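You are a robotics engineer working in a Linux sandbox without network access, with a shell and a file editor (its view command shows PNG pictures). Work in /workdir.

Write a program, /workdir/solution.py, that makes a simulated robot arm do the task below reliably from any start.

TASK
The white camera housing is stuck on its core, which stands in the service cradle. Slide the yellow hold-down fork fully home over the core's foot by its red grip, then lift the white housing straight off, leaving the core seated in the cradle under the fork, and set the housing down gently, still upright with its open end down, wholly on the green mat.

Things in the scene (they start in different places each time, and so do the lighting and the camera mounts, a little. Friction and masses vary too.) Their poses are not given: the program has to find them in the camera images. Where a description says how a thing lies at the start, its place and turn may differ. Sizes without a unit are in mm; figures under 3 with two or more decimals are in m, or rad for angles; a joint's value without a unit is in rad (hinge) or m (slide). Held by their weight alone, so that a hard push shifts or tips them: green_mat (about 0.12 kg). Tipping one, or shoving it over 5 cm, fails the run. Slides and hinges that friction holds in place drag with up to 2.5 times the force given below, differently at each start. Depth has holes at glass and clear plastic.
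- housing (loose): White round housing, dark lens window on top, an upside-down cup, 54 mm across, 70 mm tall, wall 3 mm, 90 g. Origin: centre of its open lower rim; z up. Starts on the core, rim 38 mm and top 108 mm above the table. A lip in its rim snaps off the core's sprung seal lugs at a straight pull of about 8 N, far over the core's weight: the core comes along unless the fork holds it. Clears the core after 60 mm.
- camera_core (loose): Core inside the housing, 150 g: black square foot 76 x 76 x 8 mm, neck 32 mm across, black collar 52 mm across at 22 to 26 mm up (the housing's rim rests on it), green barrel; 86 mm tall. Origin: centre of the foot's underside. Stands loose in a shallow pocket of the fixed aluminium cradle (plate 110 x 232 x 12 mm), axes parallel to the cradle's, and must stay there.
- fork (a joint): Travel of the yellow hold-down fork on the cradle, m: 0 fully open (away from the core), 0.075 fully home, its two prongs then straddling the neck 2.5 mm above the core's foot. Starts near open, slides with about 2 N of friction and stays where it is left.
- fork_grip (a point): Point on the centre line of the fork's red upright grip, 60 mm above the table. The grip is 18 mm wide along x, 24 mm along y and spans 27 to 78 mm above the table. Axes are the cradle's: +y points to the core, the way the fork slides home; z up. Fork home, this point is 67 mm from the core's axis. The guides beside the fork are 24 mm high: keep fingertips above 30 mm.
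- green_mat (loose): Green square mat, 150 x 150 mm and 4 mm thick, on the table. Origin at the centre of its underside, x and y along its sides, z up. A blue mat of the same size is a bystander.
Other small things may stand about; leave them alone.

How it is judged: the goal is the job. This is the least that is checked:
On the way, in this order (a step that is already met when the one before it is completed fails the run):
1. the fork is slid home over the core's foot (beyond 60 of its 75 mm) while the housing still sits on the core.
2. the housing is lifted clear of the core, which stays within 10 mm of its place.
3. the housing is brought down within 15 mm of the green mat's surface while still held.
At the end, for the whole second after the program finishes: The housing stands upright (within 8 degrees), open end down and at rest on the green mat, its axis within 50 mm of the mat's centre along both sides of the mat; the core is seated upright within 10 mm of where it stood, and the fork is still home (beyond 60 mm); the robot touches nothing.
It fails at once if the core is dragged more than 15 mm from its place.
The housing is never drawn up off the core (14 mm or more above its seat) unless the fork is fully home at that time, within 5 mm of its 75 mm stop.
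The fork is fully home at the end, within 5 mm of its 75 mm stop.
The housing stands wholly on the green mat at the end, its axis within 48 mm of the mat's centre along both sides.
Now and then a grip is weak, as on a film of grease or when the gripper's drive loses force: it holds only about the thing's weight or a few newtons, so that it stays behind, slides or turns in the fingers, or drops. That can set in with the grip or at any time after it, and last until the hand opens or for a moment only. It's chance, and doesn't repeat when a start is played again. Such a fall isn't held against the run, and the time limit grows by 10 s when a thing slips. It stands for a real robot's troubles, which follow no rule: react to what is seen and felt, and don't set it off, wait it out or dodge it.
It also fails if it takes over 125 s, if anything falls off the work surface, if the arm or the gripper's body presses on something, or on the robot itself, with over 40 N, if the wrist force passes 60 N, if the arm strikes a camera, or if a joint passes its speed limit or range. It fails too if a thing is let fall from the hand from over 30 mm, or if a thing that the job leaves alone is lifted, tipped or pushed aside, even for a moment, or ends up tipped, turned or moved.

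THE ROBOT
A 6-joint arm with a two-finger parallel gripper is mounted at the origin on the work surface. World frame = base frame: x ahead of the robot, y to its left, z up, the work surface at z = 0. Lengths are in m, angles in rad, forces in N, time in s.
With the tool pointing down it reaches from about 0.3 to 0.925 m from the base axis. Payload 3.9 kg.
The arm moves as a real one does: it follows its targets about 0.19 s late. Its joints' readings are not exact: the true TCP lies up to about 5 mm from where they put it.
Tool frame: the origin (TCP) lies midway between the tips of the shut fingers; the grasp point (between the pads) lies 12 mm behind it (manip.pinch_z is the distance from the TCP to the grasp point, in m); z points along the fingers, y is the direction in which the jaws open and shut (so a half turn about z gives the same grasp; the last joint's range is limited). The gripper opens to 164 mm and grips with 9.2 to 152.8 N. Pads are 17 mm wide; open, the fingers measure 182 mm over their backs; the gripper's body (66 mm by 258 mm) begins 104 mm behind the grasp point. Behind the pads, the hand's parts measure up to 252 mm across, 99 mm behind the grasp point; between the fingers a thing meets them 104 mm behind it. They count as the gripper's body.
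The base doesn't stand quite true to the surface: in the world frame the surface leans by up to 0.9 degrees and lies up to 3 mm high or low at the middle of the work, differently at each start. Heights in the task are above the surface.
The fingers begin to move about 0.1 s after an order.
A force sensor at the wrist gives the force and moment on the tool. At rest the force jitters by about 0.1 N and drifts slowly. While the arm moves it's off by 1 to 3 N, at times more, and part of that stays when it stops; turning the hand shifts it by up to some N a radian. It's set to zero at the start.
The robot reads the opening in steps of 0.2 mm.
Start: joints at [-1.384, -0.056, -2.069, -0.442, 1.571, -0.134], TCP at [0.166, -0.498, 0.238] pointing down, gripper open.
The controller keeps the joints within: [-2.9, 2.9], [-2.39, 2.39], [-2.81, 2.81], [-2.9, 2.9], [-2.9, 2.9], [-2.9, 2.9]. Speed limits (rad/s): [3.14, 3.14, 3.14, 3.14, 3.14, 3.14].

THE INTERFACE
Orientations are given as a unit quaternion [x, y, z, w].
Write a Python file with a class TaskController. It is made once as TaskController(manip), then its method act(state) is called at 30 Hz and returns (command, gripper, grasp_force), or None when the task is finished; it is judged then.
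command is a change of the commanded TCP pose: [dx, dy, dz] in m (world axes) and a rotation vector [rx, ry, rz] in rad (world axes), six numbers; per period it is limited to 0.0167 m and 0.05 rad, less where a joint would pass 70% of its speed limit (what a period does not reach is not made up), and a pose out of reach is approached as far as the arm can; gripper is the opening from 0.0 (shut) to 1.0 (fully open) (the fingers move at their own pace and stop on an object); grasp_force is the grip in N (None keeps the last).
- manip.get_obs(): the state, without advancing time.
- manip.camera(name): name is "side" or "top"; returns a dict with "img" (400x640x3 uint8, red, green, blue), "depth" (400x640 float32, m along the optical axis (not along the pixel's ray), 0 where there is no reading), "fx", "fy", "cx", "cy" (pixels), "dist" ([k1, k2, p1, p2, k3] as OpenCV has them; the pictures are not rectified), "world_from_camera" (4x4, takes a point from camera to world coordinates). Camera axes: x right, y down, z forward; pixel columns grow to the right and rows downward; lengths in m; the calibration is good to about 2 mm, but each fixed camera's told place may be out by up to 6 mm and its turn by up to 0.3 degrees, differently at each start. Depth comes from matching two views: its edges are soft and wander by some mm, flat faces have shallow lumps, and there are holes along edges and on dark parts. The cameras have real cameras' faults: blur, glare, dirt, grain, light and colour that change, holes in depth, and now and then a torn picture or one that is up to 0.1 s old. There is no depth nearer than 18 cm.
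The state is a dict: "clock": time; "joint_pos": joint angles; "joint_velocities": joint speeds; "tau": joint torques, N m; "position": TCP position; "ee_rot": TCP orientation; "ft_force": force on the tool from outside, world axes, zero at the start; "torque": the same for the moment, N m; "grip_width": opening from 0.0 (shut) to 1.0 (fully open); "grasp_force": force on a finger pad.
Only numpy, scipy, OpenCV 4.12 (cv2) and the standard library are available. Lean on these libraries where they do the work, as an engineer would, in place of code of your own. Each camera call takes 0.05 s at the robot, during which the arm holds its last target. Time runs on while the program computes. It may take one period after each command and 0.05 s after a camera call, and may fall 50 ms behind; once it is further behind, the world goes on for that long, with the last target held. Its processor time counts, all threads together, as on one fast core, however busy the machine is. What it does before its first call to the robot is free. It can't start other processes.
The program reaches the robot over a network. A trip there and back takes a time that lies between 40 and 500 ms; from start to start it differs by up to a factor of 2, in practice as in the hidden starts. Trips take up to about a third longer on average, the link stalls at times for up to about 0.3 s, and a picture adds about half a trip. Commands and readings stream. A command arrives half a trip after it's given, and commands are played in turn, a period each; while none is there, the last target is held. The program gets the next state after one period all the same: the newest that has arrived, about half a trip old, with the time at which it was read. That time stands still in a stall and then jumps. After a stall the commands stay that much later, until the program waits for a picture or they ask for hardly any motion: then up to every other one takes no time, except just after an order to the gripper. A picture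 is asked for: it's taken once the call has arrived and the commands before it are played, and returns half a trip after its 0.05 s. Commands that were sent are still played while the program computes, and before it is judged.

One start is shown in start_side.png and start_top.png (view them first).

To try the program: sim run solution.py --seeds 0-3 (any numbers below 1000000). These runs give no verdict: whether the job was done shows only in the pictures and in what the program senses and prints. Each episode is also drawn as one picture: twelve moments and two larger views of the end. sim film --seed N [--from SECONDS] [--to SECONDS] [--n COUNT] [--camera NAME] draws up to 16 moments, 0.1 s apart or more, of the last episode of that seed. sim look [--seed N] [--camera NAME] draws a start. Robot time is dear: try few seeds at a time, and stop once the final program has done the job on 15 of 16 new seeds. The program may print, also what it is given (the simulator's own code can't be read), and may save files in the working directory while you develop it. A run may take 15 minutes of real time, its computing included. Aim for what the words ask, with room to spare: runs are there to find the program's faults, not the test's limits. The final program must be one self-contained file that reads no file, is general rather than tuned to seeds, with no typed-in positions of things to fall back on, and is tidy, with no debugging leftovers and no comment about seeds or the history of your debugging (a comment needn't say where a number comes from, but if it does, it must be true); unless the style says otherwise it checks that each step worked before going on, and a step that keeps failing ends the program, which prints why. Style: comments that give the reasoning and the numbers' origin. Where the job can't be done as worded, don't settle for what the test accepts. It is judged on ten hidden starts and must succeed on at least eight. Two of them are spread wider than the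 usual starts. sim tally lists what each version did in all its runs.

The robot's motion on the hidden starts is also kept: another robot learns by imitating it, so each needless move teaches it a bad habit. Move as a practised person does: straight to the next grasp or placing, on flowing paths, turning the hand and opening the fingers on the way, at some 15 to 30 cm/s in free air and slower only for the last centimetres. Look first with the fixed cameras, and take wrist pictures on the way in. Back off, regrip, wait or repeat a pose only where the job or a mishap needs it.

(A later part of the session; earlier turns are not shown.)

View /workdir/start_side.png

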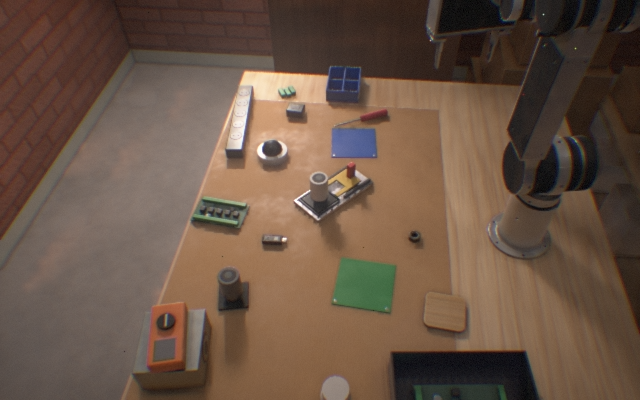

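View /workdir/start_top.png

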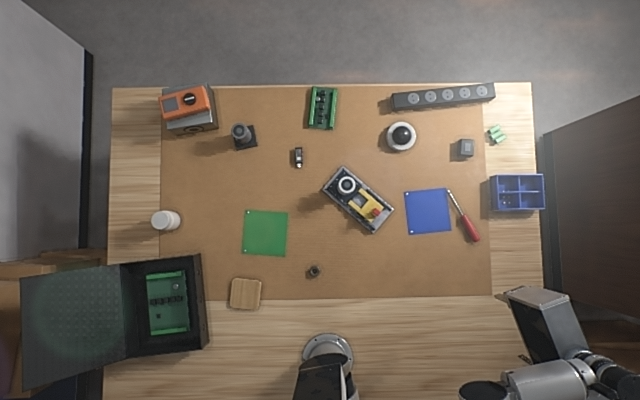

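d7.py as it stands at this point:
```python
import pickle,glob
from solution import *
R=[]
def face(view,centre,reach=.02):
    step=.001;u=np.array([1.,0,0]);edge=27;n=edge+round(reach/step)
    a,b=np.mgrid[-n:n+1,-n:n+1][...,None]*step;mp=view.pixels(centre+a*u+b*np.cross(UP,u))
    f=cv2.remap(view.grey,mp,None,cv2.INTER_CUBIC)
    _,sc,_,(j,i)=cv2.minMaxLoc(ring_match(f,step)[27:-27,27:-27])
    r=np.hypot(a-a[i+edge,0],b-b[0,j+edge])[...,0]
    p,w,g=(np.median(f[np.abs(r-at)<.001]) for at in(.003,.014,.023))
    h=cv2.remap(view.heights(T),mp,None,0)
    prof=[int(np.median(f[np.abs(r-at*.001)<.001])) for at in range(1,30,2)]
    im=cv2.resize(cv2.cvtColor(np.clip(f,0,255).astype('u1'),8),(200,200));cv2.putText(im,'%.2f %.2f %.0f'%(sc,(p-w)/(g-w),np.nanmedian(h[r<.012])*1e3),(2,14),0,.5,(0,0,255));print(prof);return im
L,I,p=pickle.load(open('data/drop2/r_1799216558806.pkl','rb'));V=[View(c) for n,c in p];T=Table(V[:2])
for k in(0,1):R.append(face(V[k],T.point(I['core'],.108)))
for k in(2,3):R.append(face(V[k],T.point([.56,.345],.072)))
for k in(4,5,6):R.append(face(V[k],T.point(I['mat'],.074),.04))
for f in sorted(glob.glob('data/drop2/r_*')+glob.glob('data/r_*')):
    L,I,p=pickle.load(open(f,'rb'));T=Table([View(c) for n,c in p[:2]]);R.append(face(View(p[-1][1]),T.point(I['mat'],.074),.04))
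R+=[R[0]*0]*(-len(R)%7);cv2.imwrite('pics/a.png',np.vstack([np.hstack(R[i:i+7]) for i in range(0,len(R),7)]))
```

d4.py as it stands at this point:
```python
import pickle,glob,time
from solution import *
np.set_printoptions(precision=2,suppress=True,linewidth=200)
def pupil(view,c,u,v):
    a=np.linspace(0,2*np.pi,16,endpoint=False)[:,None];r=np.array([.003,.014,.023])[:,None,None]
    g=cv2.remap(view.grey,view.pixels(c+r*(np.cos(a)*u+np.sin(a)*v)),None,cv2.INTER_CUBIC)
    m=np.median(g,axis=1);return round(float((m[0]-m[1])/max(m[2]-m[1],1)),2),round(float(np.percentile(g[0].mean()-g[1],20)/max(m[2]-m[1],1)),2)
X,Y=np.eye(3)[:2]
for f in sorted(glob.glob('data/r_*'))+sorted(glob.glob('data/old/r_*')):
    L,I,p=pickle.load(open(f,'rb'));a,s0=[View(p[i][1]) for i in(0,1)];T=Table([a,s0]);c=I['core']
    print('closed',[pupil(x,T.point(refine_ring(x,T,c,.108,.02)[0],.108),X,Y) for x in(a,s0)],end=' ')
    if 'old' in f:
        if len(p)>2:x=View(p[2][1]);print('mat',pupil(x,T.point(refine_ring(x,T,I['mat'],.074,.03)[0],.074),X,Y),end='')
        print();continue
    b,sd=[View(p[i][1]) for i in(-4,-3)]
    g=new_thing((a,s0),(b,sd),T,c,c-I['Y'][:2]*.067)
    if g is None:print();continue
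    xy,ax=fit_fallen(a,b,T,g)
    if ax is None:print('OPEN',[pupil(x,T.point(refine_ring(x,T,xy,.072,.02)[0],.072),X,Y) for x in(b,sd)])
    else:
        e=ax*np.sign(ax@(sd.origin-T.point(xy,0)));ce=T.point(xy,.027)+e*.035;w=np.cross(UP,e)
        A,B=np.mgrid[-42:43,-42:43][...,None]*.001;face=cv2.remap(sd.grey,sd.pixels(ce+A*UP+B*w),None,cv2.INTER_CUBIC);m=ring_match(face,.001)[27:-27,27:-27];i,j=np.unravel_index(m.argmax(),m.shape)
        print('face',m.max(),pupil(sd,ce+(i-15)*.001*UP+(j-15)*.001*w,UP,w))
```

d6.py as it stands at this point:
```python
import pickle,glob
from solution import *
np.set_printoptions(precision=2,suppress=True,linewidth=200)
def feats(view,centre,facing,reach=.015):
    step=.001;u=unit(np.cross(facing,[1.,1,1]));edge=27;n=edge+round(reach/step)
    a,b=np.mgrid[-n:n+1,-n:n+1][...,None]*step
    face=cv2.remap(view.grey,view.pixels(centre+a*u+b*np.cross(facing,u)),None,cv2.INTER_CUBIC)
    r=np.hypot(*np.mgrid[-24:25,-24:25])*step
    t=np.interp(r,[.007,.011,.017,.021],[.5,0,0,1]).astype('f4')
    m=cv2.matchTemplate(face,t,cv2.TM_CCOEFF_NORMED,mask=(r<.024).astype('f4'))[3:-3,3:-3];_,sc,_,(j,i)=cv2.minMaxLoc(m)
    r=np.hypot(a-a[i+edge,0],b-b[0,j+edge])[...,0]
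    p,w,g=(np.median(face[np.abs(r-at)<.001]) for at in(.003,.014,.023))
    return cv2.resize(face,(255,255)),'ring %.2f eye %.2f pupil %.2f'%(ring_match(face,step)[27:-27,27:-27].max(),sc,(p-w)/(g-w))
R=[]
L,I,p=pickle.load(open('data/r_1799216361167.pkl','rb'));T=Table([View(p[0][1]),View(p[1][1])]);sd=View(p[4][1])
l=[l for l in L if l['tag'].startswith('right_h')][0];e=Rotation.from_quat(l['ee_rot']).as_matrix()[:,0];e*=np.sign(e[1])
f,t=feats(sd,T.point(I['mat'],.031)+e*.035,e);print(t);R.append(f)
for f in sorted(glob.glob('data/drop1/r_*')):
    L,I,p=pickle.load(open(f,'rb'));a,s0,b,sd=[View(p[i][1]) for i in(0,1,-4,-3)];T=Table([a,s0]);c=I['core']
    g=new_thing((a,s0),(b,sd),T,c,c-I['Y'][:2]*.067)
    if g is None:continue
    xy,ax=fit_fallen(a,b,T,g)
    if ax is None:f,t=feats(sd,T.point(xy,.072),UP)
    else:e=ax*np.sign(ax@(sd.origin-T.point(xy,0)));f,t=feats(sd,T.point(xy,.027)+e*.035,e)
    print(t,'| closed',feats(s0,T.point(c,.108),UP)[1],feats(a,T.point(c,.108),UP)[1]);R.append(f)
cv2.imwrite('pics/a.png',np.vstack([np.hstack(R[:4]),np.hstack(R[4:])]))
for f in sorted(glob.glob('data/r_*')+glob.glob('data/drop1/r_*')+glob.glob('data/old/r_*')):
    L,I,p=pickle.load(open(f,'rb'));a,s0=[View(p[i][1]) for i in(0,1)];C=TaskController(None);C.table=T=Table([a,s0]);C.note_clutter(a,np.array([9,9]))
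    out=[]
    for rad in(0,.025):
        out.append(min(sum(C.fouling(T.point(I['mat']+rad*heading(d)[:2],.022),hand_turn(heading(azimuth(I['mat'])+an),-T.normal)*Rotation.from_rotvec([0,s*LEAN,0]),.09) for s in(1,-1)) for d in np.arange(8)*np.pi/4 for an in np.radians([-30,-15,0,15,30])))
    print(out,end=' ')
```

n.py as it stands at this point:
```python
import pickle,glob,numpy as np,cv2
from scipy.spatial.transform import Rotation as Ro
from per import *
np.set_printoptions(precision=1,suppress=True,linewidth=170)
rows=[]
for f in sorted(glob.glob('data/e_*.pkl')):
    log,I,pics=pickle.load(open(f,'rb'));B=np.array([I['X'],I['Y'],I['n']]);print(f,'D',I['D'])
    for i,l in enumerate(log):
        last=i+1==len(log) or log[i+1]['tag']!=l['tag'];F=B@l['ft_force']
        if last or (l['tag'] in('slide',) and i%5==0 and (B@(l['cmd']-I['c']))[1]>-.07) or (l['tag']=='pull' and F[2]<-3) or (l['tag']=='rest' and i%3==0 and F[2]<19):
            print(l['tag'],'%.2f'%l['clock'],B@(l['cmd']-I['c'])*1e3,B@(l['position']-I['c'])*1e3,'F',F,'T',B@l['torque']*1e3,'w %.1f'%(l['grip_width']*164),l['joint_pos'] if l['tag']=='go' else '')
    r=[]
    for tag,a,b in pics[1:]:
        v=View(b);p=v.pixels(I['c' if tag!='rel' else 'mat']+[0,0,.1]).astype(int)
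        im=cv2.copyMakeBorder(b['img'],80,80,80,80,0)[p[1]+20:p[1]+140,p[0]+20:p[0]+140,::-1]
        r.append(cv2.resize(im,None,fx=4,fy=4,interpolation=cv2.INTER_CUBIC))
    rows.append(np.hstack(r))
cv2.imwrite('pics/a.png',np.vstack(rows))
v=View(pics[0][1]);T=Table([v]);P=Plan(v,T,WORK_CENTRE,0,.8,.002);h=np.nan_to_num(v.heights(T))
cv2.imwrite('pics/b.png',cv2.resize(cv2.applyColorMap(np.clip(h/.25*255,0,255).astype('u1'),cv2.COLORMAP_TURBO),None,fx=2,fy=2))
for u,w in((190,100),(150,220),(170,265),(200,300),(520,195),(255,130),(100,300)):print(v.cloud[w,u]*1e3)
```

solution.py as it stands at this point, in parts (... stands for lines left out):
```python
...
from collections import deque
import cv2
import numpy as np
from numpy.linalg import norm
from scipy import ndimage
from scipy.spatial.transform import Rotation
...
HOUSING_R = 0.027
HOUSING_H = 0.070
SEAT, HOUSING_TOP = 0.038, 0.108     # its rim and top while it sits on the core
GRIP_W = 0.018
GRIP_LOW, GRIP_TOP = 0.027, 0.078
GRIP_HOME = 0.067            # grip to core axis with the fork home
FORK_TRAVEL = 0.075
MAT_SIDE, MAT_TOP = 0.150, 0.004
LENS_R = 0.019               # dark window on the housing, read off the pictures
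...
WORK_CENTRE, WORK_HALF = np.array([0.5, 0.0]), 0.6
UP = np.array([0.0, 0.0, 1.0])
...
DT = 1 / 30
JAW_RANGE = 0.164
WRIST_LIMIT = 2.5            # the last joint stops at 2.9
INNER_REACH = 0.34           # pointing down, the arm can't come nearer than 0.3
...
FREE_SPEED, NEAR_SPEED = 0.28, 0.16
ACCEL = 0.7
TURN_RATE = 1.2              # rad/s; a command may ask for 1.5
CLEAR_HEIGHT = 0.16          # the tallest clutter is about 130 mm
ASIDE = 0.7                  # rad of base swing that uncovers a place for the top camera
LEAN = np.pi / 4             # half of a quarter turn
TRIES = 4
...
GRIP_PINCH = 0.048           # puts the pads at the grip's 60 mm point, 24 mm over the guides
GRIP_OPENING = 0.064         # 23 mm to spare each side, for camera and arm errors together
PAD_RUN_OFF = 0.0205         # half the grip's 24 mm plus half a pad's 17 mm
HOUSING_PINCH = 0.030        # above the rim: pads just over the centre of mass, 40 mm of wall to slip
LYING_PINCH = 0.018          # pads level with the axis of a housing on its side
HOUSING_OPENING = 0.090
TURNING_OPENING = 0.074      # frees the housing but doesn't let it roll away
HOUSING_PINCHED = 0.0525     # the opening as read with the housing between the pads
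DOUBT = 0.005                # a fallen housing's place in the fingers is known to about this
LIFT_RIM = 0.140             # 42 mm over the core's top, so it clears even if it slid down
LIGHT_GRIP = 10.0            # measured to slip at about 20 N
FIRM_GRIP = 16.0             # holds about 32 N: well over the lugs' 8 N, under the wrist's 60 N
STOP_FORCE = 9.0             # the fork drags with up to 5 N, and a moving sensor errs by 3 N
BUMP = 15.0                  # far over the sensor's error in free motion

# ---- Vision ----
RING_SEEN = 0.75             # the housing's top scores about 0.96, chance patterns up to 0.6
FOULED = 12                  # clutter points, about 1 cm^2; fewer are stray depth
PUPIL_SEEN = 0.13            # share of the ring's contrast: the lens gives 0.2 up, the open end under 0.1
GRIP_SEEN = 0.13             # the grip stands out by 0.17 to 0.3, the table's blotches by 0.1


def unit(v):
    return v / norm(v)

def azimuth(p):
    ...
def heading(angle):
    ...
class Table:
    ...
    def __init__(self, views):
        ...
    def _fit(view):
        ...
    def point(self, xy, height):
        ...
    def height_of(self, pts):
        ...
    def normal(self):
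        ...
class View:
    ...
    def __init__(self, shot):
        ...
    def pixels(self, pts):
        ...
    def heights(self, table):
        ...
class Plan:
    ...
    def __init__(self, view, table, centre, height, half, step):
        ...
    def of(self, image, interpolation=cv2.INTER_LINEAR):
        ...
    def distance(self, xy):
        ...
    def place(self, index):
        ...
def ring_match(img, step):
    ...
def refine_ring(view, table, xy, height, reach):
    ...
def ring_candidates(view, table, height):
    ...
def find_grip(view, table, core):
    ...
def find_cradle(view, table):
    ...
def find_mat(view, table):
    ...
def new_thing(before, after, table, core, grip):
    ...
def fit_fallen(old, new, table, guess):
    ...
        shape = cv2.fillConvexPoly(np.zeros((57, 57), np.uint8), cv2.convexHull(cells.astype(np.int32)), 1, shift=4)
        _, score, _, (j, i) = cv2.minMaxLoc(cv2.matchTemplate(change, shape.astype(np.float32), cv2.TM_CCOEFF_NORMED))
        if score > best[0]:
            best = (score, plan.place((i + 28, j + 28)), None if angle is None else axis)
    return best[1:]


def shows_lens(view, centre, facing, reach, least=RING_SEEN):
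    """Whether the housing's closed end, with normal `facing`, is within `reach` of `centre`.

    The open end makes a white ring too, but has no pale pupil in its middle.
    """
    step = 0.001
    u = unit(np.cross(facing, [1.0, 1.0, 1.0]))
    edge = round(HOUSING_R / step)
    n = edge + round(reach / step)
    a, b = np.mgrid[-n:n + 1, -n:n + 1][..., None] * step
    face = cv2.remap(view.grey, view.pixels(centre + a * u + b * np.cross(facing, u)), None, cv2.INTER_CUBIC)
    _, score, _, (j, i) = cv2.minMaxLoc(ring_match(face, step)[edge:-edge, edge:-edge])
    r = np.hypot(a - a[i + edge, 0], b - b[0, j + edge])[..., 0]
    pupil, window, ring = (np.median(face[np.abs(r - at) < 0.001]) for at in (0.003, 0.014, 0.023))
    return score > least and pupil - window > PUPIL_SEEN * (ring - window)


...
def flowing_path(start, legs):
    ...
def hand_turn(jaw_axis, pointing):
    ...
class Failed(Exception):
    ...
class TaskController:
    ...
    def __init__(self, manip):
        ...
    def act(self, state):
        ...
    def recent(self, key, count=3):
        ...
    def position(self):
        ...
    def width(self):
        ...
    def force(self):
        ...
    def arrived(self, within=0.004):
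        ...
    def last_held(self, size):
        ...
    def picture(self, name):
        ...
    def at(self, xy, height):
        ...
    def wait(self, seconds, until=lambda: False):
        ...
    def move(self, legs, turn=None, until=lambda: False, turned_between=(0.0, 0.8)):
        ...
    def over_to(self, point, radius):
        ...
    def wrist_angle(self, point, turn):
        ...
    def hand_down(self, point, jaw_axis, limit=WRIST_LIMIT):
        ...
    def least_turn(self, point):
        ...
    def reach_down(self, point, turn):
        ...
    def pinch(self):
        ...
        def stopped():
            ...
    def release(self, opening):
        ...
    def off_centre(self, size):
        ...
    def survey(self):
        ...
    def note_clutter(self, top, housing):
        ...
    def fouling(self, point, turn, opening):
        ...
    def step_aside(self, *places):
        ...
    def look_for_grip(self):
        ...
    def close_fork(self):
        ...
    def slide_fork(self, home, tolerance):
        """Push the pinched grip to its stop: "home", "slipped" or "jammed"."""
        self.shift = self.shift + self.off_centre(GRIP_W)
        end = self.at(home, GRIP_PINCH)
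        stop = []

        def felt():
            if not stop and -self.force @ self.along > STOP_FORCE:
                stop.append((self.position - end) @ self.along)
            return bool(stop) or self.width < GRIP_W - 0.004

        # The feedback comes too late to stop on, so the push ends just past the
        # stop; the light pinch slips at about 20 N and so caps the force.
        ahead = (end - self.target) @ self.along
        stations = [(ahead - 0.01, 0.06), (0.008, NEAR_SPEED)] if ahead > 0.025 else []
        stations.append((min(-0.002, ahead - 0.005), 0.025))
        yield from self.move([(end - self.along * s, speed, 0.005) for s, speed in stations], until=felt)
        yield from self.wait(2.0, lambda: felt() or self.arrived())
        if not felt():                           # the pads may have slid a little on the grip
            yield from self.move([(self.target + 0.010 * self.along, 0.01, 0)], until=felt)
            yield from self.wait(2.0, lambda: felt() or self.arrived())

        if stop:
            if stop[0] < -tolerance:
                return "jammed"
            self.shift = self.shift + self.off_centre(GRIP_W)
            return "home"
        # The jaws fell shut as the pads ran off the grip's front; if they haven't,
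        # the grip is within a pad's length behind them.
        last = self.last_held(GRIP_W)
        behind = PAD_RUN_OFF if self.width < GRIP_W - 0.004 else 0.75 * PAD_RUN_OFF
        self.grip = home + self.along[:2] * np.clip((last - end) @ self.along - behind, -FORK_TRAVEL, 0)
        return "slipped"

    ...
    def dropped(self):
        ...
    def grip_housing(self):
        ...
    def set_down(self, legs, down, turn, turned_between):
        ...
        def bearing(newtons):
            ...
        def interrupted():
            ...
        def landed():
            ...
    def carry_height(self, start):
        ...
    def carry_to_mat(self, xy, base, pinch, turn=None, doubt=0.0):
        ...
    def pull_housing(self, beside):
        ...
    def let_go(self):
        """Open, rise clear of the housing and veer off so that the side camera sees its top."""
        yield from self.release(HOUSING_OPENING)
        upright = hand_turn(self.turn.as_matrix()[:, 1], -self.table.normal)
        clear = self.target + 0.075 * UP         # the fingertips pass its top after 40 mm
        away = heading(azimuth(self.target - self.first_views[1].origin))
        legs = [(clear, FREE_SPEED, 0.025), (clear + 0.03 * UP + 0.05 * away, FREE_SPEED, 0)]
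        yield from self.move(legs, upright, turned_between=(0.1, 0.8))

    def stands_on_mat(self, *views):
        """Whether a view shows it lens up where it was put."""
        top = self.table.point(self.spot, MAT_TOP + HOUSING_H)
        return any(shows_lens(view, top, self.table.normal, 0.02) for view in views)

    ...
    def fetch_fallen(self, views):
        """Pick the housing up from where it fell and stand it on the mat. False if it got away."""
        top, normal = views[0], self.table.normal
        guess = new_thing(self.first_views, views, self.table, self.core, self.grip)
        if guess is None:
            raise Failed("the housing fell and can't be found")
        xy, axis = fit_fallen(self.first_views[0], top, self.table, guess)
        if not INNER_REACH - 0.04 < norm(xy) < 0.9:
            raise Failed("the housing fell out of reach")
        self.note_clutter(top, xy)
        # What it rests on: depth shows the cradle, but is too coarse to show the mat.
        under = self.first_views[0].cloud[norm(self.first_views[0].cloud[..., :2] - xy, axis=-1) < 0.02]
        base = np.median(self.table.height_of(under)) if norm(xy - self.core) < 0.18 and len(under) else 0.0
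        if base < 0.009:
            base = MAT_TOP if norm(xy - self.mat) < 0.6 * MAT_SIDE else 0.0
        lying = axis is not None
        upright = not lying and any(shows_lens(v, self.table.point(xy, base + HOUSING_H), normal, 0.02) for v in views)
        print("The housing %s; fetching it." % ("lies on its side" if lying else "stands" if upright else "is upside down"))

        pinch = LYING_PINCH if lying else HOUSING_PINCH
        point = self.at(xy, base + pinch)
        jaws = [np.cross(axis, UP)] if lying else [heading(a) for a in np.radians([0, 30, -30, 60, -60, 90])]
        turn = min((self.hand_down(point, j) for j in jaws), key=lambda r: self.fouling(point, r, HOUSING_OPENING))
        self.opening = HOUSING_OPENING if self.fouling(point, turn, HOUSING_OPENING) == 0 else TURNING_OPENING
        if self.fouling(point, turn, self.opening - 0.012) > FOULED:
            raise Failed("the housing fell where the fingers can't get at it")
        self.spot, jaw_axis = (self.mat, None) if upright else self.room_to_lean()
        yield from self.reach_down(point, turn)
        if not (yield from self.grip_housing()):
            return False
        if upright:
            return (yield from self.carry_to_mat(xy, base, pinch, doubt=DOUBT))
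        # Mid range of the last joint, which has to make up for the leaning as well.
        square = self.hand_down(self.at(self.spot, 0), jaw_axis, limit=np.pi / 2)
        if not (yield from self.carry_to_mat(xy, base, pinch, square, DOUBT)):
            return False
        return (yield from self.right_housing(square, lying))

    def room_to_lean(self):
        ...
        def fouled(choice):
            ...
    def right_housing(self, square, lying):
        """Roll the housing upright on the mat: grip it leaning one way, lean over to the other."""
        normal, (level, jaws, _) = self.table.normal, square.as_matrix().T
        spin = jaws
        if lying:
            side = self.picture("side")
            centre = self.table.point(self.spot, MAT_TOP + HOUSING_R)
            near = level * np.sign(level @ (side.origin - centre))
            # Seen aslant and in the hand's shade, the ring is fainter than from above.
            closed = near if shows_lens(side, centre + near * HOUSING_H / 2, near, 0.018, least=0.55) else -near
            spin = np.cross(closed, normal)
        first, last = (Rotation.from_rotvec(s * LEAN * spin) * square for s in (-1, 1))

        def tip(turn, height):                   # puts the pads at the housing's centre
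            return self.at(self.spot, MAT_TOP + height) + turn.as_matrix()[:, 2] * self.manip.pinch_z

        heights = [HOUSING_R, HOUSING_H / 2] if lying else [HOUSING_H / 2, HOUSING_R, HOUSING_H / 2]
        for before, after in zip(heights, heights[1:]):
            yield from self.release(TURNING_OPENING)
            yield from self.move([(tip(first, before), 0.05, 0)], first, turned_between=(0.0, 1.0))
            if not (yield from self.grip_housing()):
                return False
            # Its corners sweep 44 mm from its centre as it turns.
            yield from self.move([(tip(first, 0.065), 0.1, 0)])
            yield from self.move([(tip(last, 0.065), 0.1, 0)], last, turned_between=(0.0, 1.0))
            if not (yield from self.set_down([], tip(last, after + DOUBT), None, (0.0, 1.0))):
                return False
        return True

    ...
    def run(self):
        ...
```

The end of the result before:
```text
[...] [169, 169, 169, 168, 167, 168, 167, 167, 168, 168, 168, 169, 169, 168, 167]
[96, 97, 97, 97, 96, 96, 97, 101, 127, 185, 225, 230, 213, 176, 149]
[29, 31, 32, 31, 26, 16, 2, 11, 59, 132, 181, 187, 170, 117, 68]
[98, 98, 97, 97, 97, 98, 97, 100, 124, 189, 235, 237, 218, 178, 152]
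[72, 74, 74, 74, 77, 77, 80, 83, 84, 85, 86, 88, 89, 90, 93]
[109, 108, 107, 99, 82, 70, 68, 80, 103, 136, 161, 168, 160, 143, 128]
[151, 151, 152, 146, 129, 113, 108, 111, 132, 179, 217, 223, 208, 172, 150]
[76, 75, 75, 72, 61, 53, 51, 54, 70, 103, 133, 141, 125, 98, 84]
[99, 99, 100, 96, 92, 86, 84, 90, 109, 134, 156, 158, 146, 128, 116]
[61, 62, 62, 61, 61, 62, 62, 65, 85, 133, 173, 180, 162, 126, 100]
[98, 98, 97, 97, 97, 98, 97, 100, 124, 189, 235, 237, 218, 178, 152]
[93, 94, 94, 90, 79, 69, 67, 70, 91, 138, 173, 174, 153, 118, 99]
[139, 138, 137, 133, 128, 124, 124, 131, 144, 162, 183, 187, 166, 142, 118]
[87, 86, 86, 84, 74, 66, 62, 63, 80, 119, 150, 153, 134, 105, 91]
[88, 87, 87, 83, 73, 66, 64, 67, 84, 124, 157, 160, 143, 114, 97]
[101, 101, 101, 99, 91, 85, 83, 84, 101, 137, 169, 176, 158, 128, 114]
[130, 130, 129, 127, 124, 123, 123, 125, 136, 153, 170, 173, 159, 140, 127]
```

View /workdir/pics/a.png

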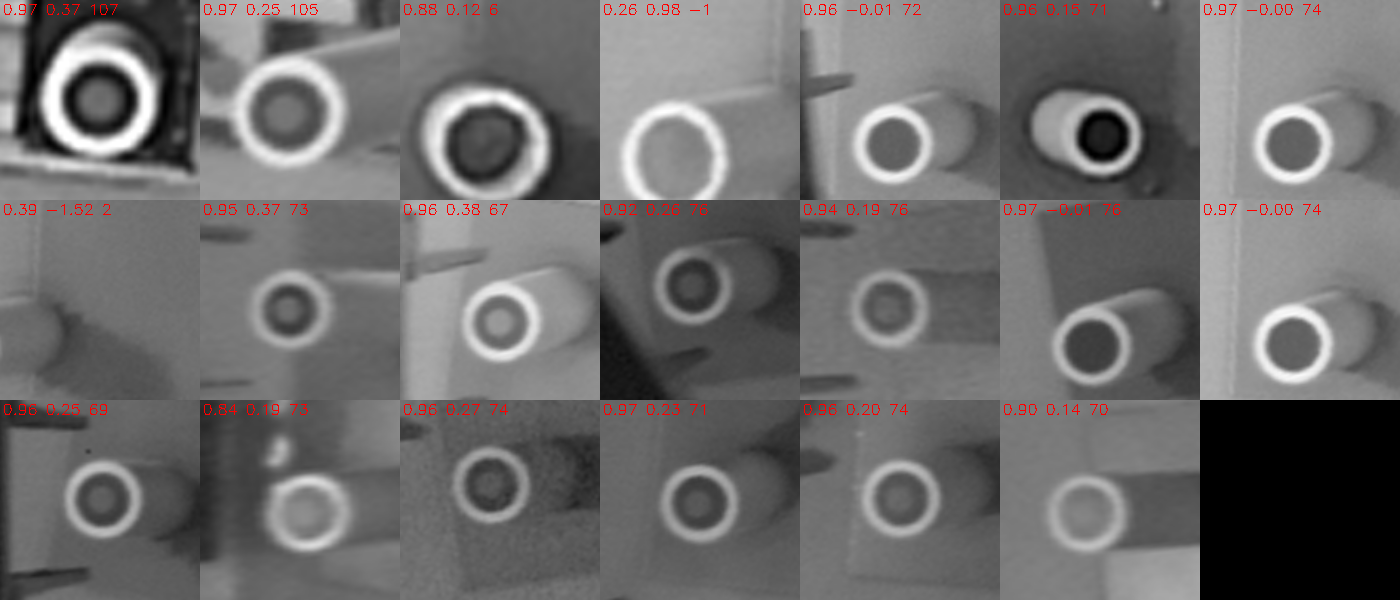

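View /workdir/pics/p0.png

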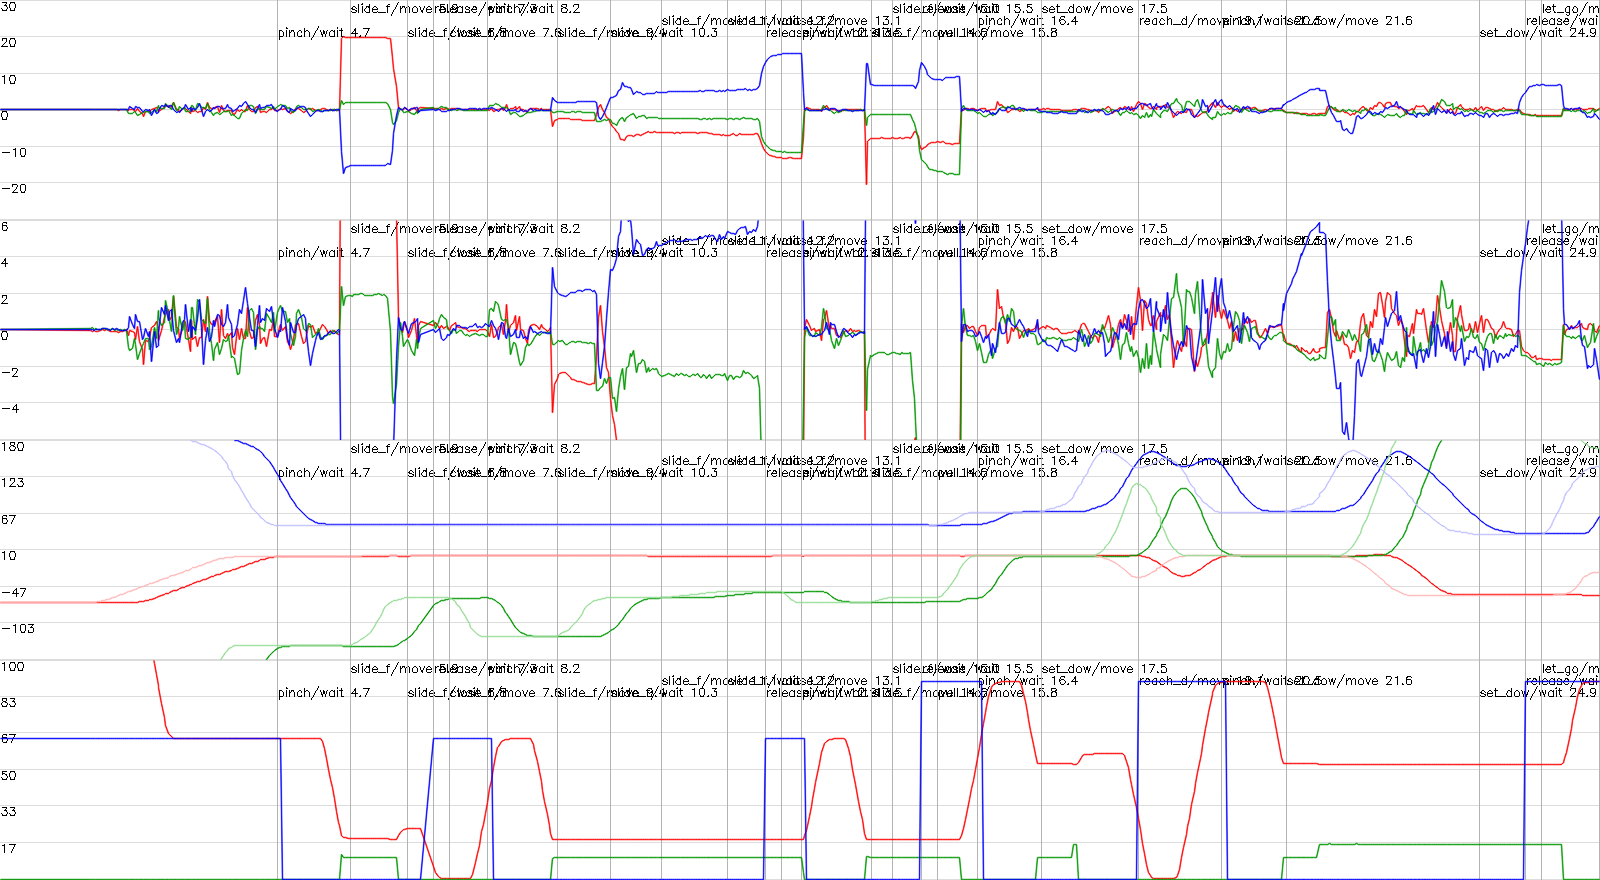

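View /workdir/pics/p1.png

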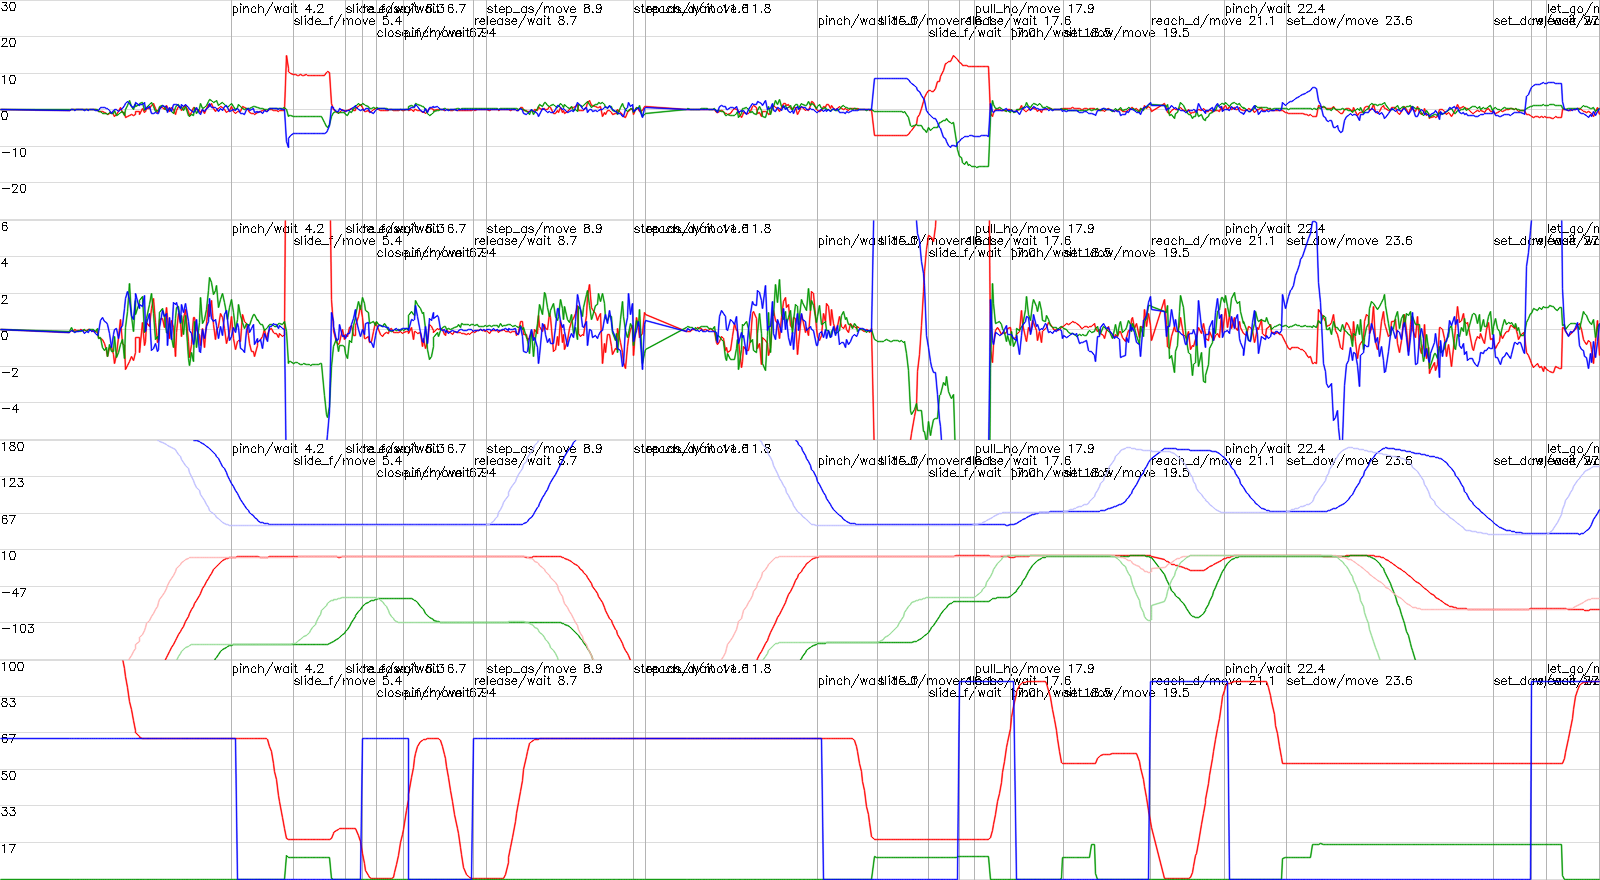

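```bash
cd /workdir; python3 - <<'E'
s=open('solution.py').read()
def rep(a,b,n=1):
    global s
    assert s.count(a)==n,(s.count(a),a);s=s.replace(a,b)
rep('''def shows_lens(view, centre, facing, reach, least=RING_SEEN):''','''def shows_lens(view, centre, facing, reach):''')
rep('''    return score > least and pupil - window > PUPIL_SEEN * (ring - window)
''','''    return score > FAINT_RING and pupil - window > PUPIL_SEEN * (ring - window)


def stands_upright(view, table, xy, base):
    """Whether the housing stands closed end up within 20 mm of xy; upside down it is hollow."""
    top = base + HOUSING_H
    centre, score = refine_ring(view, table, xy, top, 0.02)
    if score < RING_SEEN:
        return False
    inside = Plan(view, table, centre, top, 0.009, 0.003).of(view.heights(table), cv2.INTER_NEAREST)
    if np.isfinite(inside).mean() < 0.3:                     # a hole in the depth
        return shows_lens(view, table.point(centre, top), table.normal, 0.005)
    return np.nanmedian(inside) > top - 0.02
''')
rep('''            # Seen aslant and in the hand's shade, the ring is fainter than from above.
''','')
rep(", 0.018, least=0.55)",", 0.018)")
rep("PUPIL_SEEN = 0.13            # share of the ring's contrast: the lens gives 0.2 up, the open end under 0.1","FAINT_RING = 0.55            # seen aslant and in the hand's shade it scores only about 0.75\nPUPIL_SEEN = 0.13            # share of the ring's contrast: the lens mostly gives 0.2 to 0.7")
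rep('''        top = self.table.point(self.spot, MAT_TOP + HOUSING_H)
        return any(shows_lens(view, top, self.table.normal, 0.02) for view in views)''','''        return any(stands_upright(view, self.table, self.spot, MAT_TOP) for view in views)''')
rep("any(shows_lens(v, self.table.point(xy, base + HOUSING_H), normal, 0.02) for v in views)","any(stands_upright(v, self.table, xy, base) for v in views)")
rep("top, normal = views[0], self.table.normal\n        guess","top = views[0]\n        guess")
rep('''        # The feedback comes too late to stop on''','''        def settled():
            return felt() or (self.arrived() and np.ptp(self.recent("ft_force", 5) @ self.along) < 0.7)

        # The feedback comes too late to stop on''')
rep("yield from self.wait(2.0, lambda: felt() or self.arrived())","yield from self.wait(2.0, settled)",2)
# a straight rise already leaves the top in view
rep('''        clear = self.target + 0.075 * UP         # the fingertips pass its top after 40 mm
        away = heading(azimuth(self.target - self.first_views[1].origin))
        legs = [(clear, FREE_SPEED, 0.025), (clear + 0.03 * UP + 0.05 * away, FREE_SPEED, 0)]
        yield from self.move(legs, upright, turned_between=(0.1, 0.8))
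''','''        yield from self.move([(self.target + 0.11 * UP, FREE_SPEED, 0)], upright, turned_between=(0.1, 0.9))
''')
rep('''"""Open, rise clear of the housing and veer off so that the side camera sees its top."""''','''"""Open and rise clear of the housing, far enough for the side camera to see its top."""''')
open('solution.py','w').write(s)
E
cat > d8.py <<'E'
import pickle,glob
from solution import *
for f in sorted(glob.glob('data/drop2/r_*')+glob.glob('data/r_*')+glob.glob('data/old/r_*')):
    L,I,p=pickle.load(open(f,'rb'));T=Table([View(c) for n,c in p[:2]]);v=View(p[-1][1]);xy=refine_ring(v,T,I['mat'],.074,.04)[0];print(stands_upright(v,T,xy,.004),((xy-I['mat'])*1e3).round(),end='; ')
print()
for f in sorted(glob.glob('data/drop1/r_*')):
    L,I,p=pickle.load(open(f,'rb'));a,s0,b,sd=[View(p[i][1]) for i in(0,1,-4,-3)];T=Table([a,s0]);c=I['core']
    g=new_thing((a,s0),(b,sd),T,c,c-I['Y'][:2]*.067)
    if g is not None:
        xy,ax=fit_fallen(a,b,T,g);print(ax is None,[stands_upright(v,T,xy,0) for v in(b,sd)])
E
python3 d8.py
cat > look_tail.py <<'E'
import pickle,time
_TC=TaskController
class TaskController(_TC):
    def run(s):
        pics=[];s.picture=lambda n:(pics.append((n,s.manip.camera(n))),View(pics[-1][1]))[1]
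        try: yield from s.survey()
        finally: pickle.dump(pics,open('/workdir/data/look/l_%d.pkl'%(time.time()*1e6),'wb'))
E
mkdir -p data/look; cat solution.py look_tail.py > look.py; sim run look.py --seeds 100-139 | grep -v -e peaks -e drawn | awk '{printf "%s | ",$0}'
cat > d9.py <<'E'
import pickle,glob
from solution import *
np.set_printoptions(precision=0,suppress=True)
R=[]
for f in sorted(glob.glob('data/look/l_*')):
    p=pickle.load(open(f,'rb'));a,b=[View(c) for n,c in p[:2]];T=Table([a,b]);r=find_cradle(a,T);m=find_mat(a,T)
    if not r or m is None:print(f,'FAIL',r,m);continue
    c,g=r;c2,s2=refine_ring(b,T,c,.108,.025)
    print(len(p),c*1e3,'yaw %.0f D %.0f ring %.2f %.2f grip %.2f'%(np.degrees(azimuth(c-g)),norm(c-g)*1e3,refine_ring(a,T,c,.108,.005)[1],s2,find_grip(a,T,c)[1]),(c2-c)*1e3,'mat',m*1e3,'side:',find_cradle(b,T) is not None,find_mat(b,T) is not None)
    im=p[0][1]['img'][...,::-1].copy()
    for q,h in((c,.108),(g,.052),(m,0)):cv2.drawMarker(im,tuple(a.pixels(T.point(q,h)).round().astype(int).tolist()),(255,0,255),0,8)
    R.append(im[110:290,160:480])
R+=[R[0]*0]*(-len(R)%5);cv2.imwrite('pics/a.png',np.vstack([np.hstack(R[i:i+5]) for i in range(0,len(R),5)]))
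E
echo; python3 d9.py
```

View /workdir/pics/a.png

```text
False [ 30. -15.]; True [ 7. -7.]; True [15.  0.]; True [-10.  -4.]; True [ 5. -8.]; True [32. -5.]; True [30. -4.]; True [-0.  2.]; True [ 3. -0.]; True [3. 1.]; True [4. 7.]; True [4. 3.]; True [-2. -5.]; False [ 1. -8.]; True [9. 6.]; True [-10.  -6.]; True [ 2. -0.]; True [-1.  1.]; True [ 9. -9.]; 
False [False, False]
False [False, False]
False [False, False]
True [np.False_, np.False_]
False [False, False]
True [np.False_, np.False_]
False [False, False]
seed 100: ran (2.82 s, 0.12 s of it while the program computed) | seed 101: ran (4.06 s, 0.15 s of it while the program computed) | seed 102: ran (4.73 s, 0.13 s of it while the program computed) | seed 103: ran (3.08 s, 0.13 s of it while the program computed) | seed 104: ran (2.67 s, 0.1 s of it while the program computed) | seed 105: ran (2.98 s, 0.07 s of it while the program computed) | seed 106: ran (2.74 s, 0.07 s of it while the program computed) | seed 107: ran (2.98 s, 0.07 s of it while the program computed) | seed 108: ran (4.01 s, 0.15 s of it while the program computed) | seed 109: ran (3.04 s, 0.12 s of it while the program computed) | seed 110: ran (2.7 s, 0.09 s of it while the program computed) | seed 111: ran (2.93 s, 0.1 s of it while the program computed) | seed 112: ran (2.55 s, 0.12 s of it while the program computed) | seed 113: ran (3.05 s, 0.11 s of it while the program computed) | seed 114: ran (2.64 s, 0.12 s of it while the program computed) | seed 115: ran (2.58 s, 0.07 s of it while the program computed) | seed 116: ran (2.59 s, 0.07 s of it while the program computed) | seed 117: ran (2.93 s, 0.09 s of it while the program computed) | seed 118: ran (3.0 s, 0.08 s of it while the program computed) | seed 119: ran (3.12 s, 0.07 s of it while the program computed) | seed 120: ran (2.98 s, 0.07 s of it while the program computed) | seed 121: ran (3.02 s, 0.09 s of it while the program computed) | seed 122: ran (2.72 s, 0.07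 s of it while the program computed) | seed 123: ran (2.99 s, 0.07 s of it while the program computed) | seed 124: ran (3.01 s, 0.09 s of it while the program computed) | seed 125: ran (2.83 s, 0.12 s of it while the program computed) | seed 126: ran (2.71 s, 0.1 s of it while the program computed) | seed 127: ran (2.76 s, 0.07 s of it while the program computed) | seed 128: ran (2.72 s, 0.07 s of it while the program computed) | seed 129: ran (3.01 s, 0.07 s of it while the program computed) | seed 130: ran (2.63 s, 0.08 s of it while the program computed) | seed 131: ran (2.78 s, 0.09 s of it while the program computed) | seed 132: ran (2.61 s, 0.11 s of it while the program computed) | seed 133: ran (3.0 s, 0.11 s of it while the program computed) | seed 134: ran (3.0 s, 0.08 s of it while the program computed) | seed 135: ran (2.95 s, 0.17 s of it while the program computed) | seed 136: ran (2.99 s, 0.07 s of it while the program computed) | seed 137: ran (3.03 s, 0.08 s of it while the program computed) | seed 138: ran (3.03 s, 0.08 s of it while the program computed) | seed 139: ran (2.81 s, 0.07 s of it while the program computed) | 40 run | 
2 [537. 146.] yaw 103 D 138 ring 0.97 0.97 grip 0.26 [-4.  1.] mat [515. 332.] side: True True
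2 [511. 162.] yaw 77 D 132 ring 0.98 0.97 grip 0.29 [2. 9.] mat [513. 419.] side: True False
4 [590.  23.] yaw 74 D 136 ring 0.97 0.32 grip 0.26 [0. 4.] mat [ 527. -381.] side: False True
4 [596. -28.] yaw 54 D 143 ring 0.98 0.69 grip 0.25 [-6. -9.] mat [485. 276.] side: False True
2 [480.   8.] yaw 63 D 144 ring 0.98 0.87 grip 0.30 [-4. -1.] mat [466. 280.] side: True True
2 [588.  27.] yaw 87 D 139 ring 0.98 0.82 grip 0.25 [ -9. -14.] mat [ 455. -376.] side: False True
2 [590.  42.] yaw 105 D 137 ring 0.98 0.98 grip 0.28 [1. 2.] mat [514. 394.] side: True True
2 [619. -35.] yaw 83 D 143 ring 0.97 0.97 grip 0.27 [5. 7.] mat [ 472. -358.] side: True True
2 [487. 100.] yaw 80 D 133 ring 0.94 0.97 grip 0.26 [-1. 11.] mat [ 497. -228.] side: True True
2 [507.  96.] yaw 116 D 137 ring 0.98 0.94 grip 0.29 [  9. -16.] mat [ 578. -411.] side: True True
4 [493.   2.] yaw 83 D 139 ring 0.98 0.64 grip 0.28 [4. 5.] mat [374. 313.] side: False True
2 [578. -64.] yaw 104 D 145 ring 0.97 0.95 grip 0.29 [ 3. -0.] mat [ 423. -401.] side: True True
2 [585.  63.] yaw 88 D 145 ring 0.98 0.97 grip 0.27 [ -2. -14.] mat [561. 276.] side: True True
2 [ 452. -111.] yaw 98 D 147 ring 0.97 0.96 grip 0.28 [5. 6.] mat [ 520. -403.] side: True True
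2 [493. -72.] yaw 76 D 142 ring 0.98 0.93 grip 0.27 [ 1. -8.] mat [451. 311.] side: True True
2 [617. -18.] yaw 99 D 146 ring 0.97 0.95 grip 0.20 [ 7. -4.] mat [436. 272.] side: True True
2 [450. 131.] yaw 114 D 140 ring 0.95 0.98 grip 0.24 [  4. -15.] mat [587. 328.] side: True True
2 [629. -83.] yaw 99 D 140 ring 0.97 0.95 grip 0.24 [-1. -1.] mat [ 387. -259.] side: True True
2 [637.  80.] yaw 58 D 144 ring 0.96 0.97 grip 0.25 [ 3. -1.] mat [616. 332.] side: True True
2 [568.  97.] yaw 64 D 143 ring 0.97 0.97 grip 0.29 [-0.  6.] mat [ 499. -325.] side: True True
2 [512. -76.] yaw 95 D 145 ring 0.98 0.87 grip 0.25 [0. 9.] mat [515. 378.] side: True True
2 [560. 102.] yaw 100 D 136 ring 0.97 0.96 grip 0.31 [ 8. 12.] mat [632. 328.] side: True True
2 [639. 130.] yaw 82 D 143 ring 0.98 0.98 grip 0.30 [ 6. -8.] mat [440. 285.] side: True True
2 [586. -96.] yaw 72 D 139 ring 0.97 0.97 grip 0.17 [-5. -6.] mat [ 445. -414.] side: True True
2 [657.   2.] yaw 101 D 142 ring 0.98 0.96 grip 0.27 [-19.   7.] mat [455. 245.] side: True True
2 [542. 151.] yaw 74 D 136 ring 0.98 0.97 grip 0.25 [0. 2.] mat [489. 339.] side: True True
2 [424. 163.] yaw 112 D 134 ring 0.97 0.97 grip 0.27 [ 1. -1.] mat [572. 338.] side: True True
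2 [593.  32.] yaw 112 D 134 ring 0.98 0.97 grip 0.32 [-5. -6.] mat [519. 262.] side: True True
2 [487. 157.] yaw 76 D 134 ring 0.98 0.97 grip 0.28 [-1.  5.] mat [ 539. -240.] side: True True
2 [445. 123.] yaw 108 D 143 ring 0.97 0.96 grip 0.25 [ 2. -2.] mat [549. 344.] side: True True
2 [431. 107.] yaw 110 D 139 ring 0.98 0.97 grip 0.27 [-1. -5.] mat [597. 290.] side: True True
2 [479. 113.] yaw 99 D 135 ring 0.97 0.97 grip 0.24 [-2.  4.] mat [ 526. -292.] side: True True
2 [508.  74.] yaw 115 D 134 ring 0.96 0.97 grip 0.25 [-6.  4.] mat [ 517. -273.] side: True True
2 [563.  -2.] yaw 71 D 136 ring 0.98 0.96 grip 0.29 [-11.  -9.] mat [ 571. -357.] side: True True
2 [506.  80.] yaw 91 D 138 ring 0.97 0.94 grip 0.29 [0. 7.] mat [ 378. -293.] side: False False
2 [552.  49.] yaw 136 D 137 ring 0.97 0.96 grip 0.33 [ 6. 10.] mat [ 526. -449.] side: True True
2 [462. 116.] yaw 83 D 138 ring 0.98 0.97 grip 0.32 [-4.  4.] mat [ 444. -259.] side: True True
2 [501.  37.] yaw 112 D 135 ring 0.98 0.97 grip 0.28 [ 9. -9.] mat [619. 320.] side: True True
2 [507. 138.] yaw 130 D 140 ring 0.98 0.97 grip 0.30 [-4.  1.] mat [ 584. -300.] side: True True
2 [637. -23.] yaw 57 D 144 ring 0.98 0.94 grip 0.27 [-7.  7.] mat [ 413. -306.] side: True True
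```

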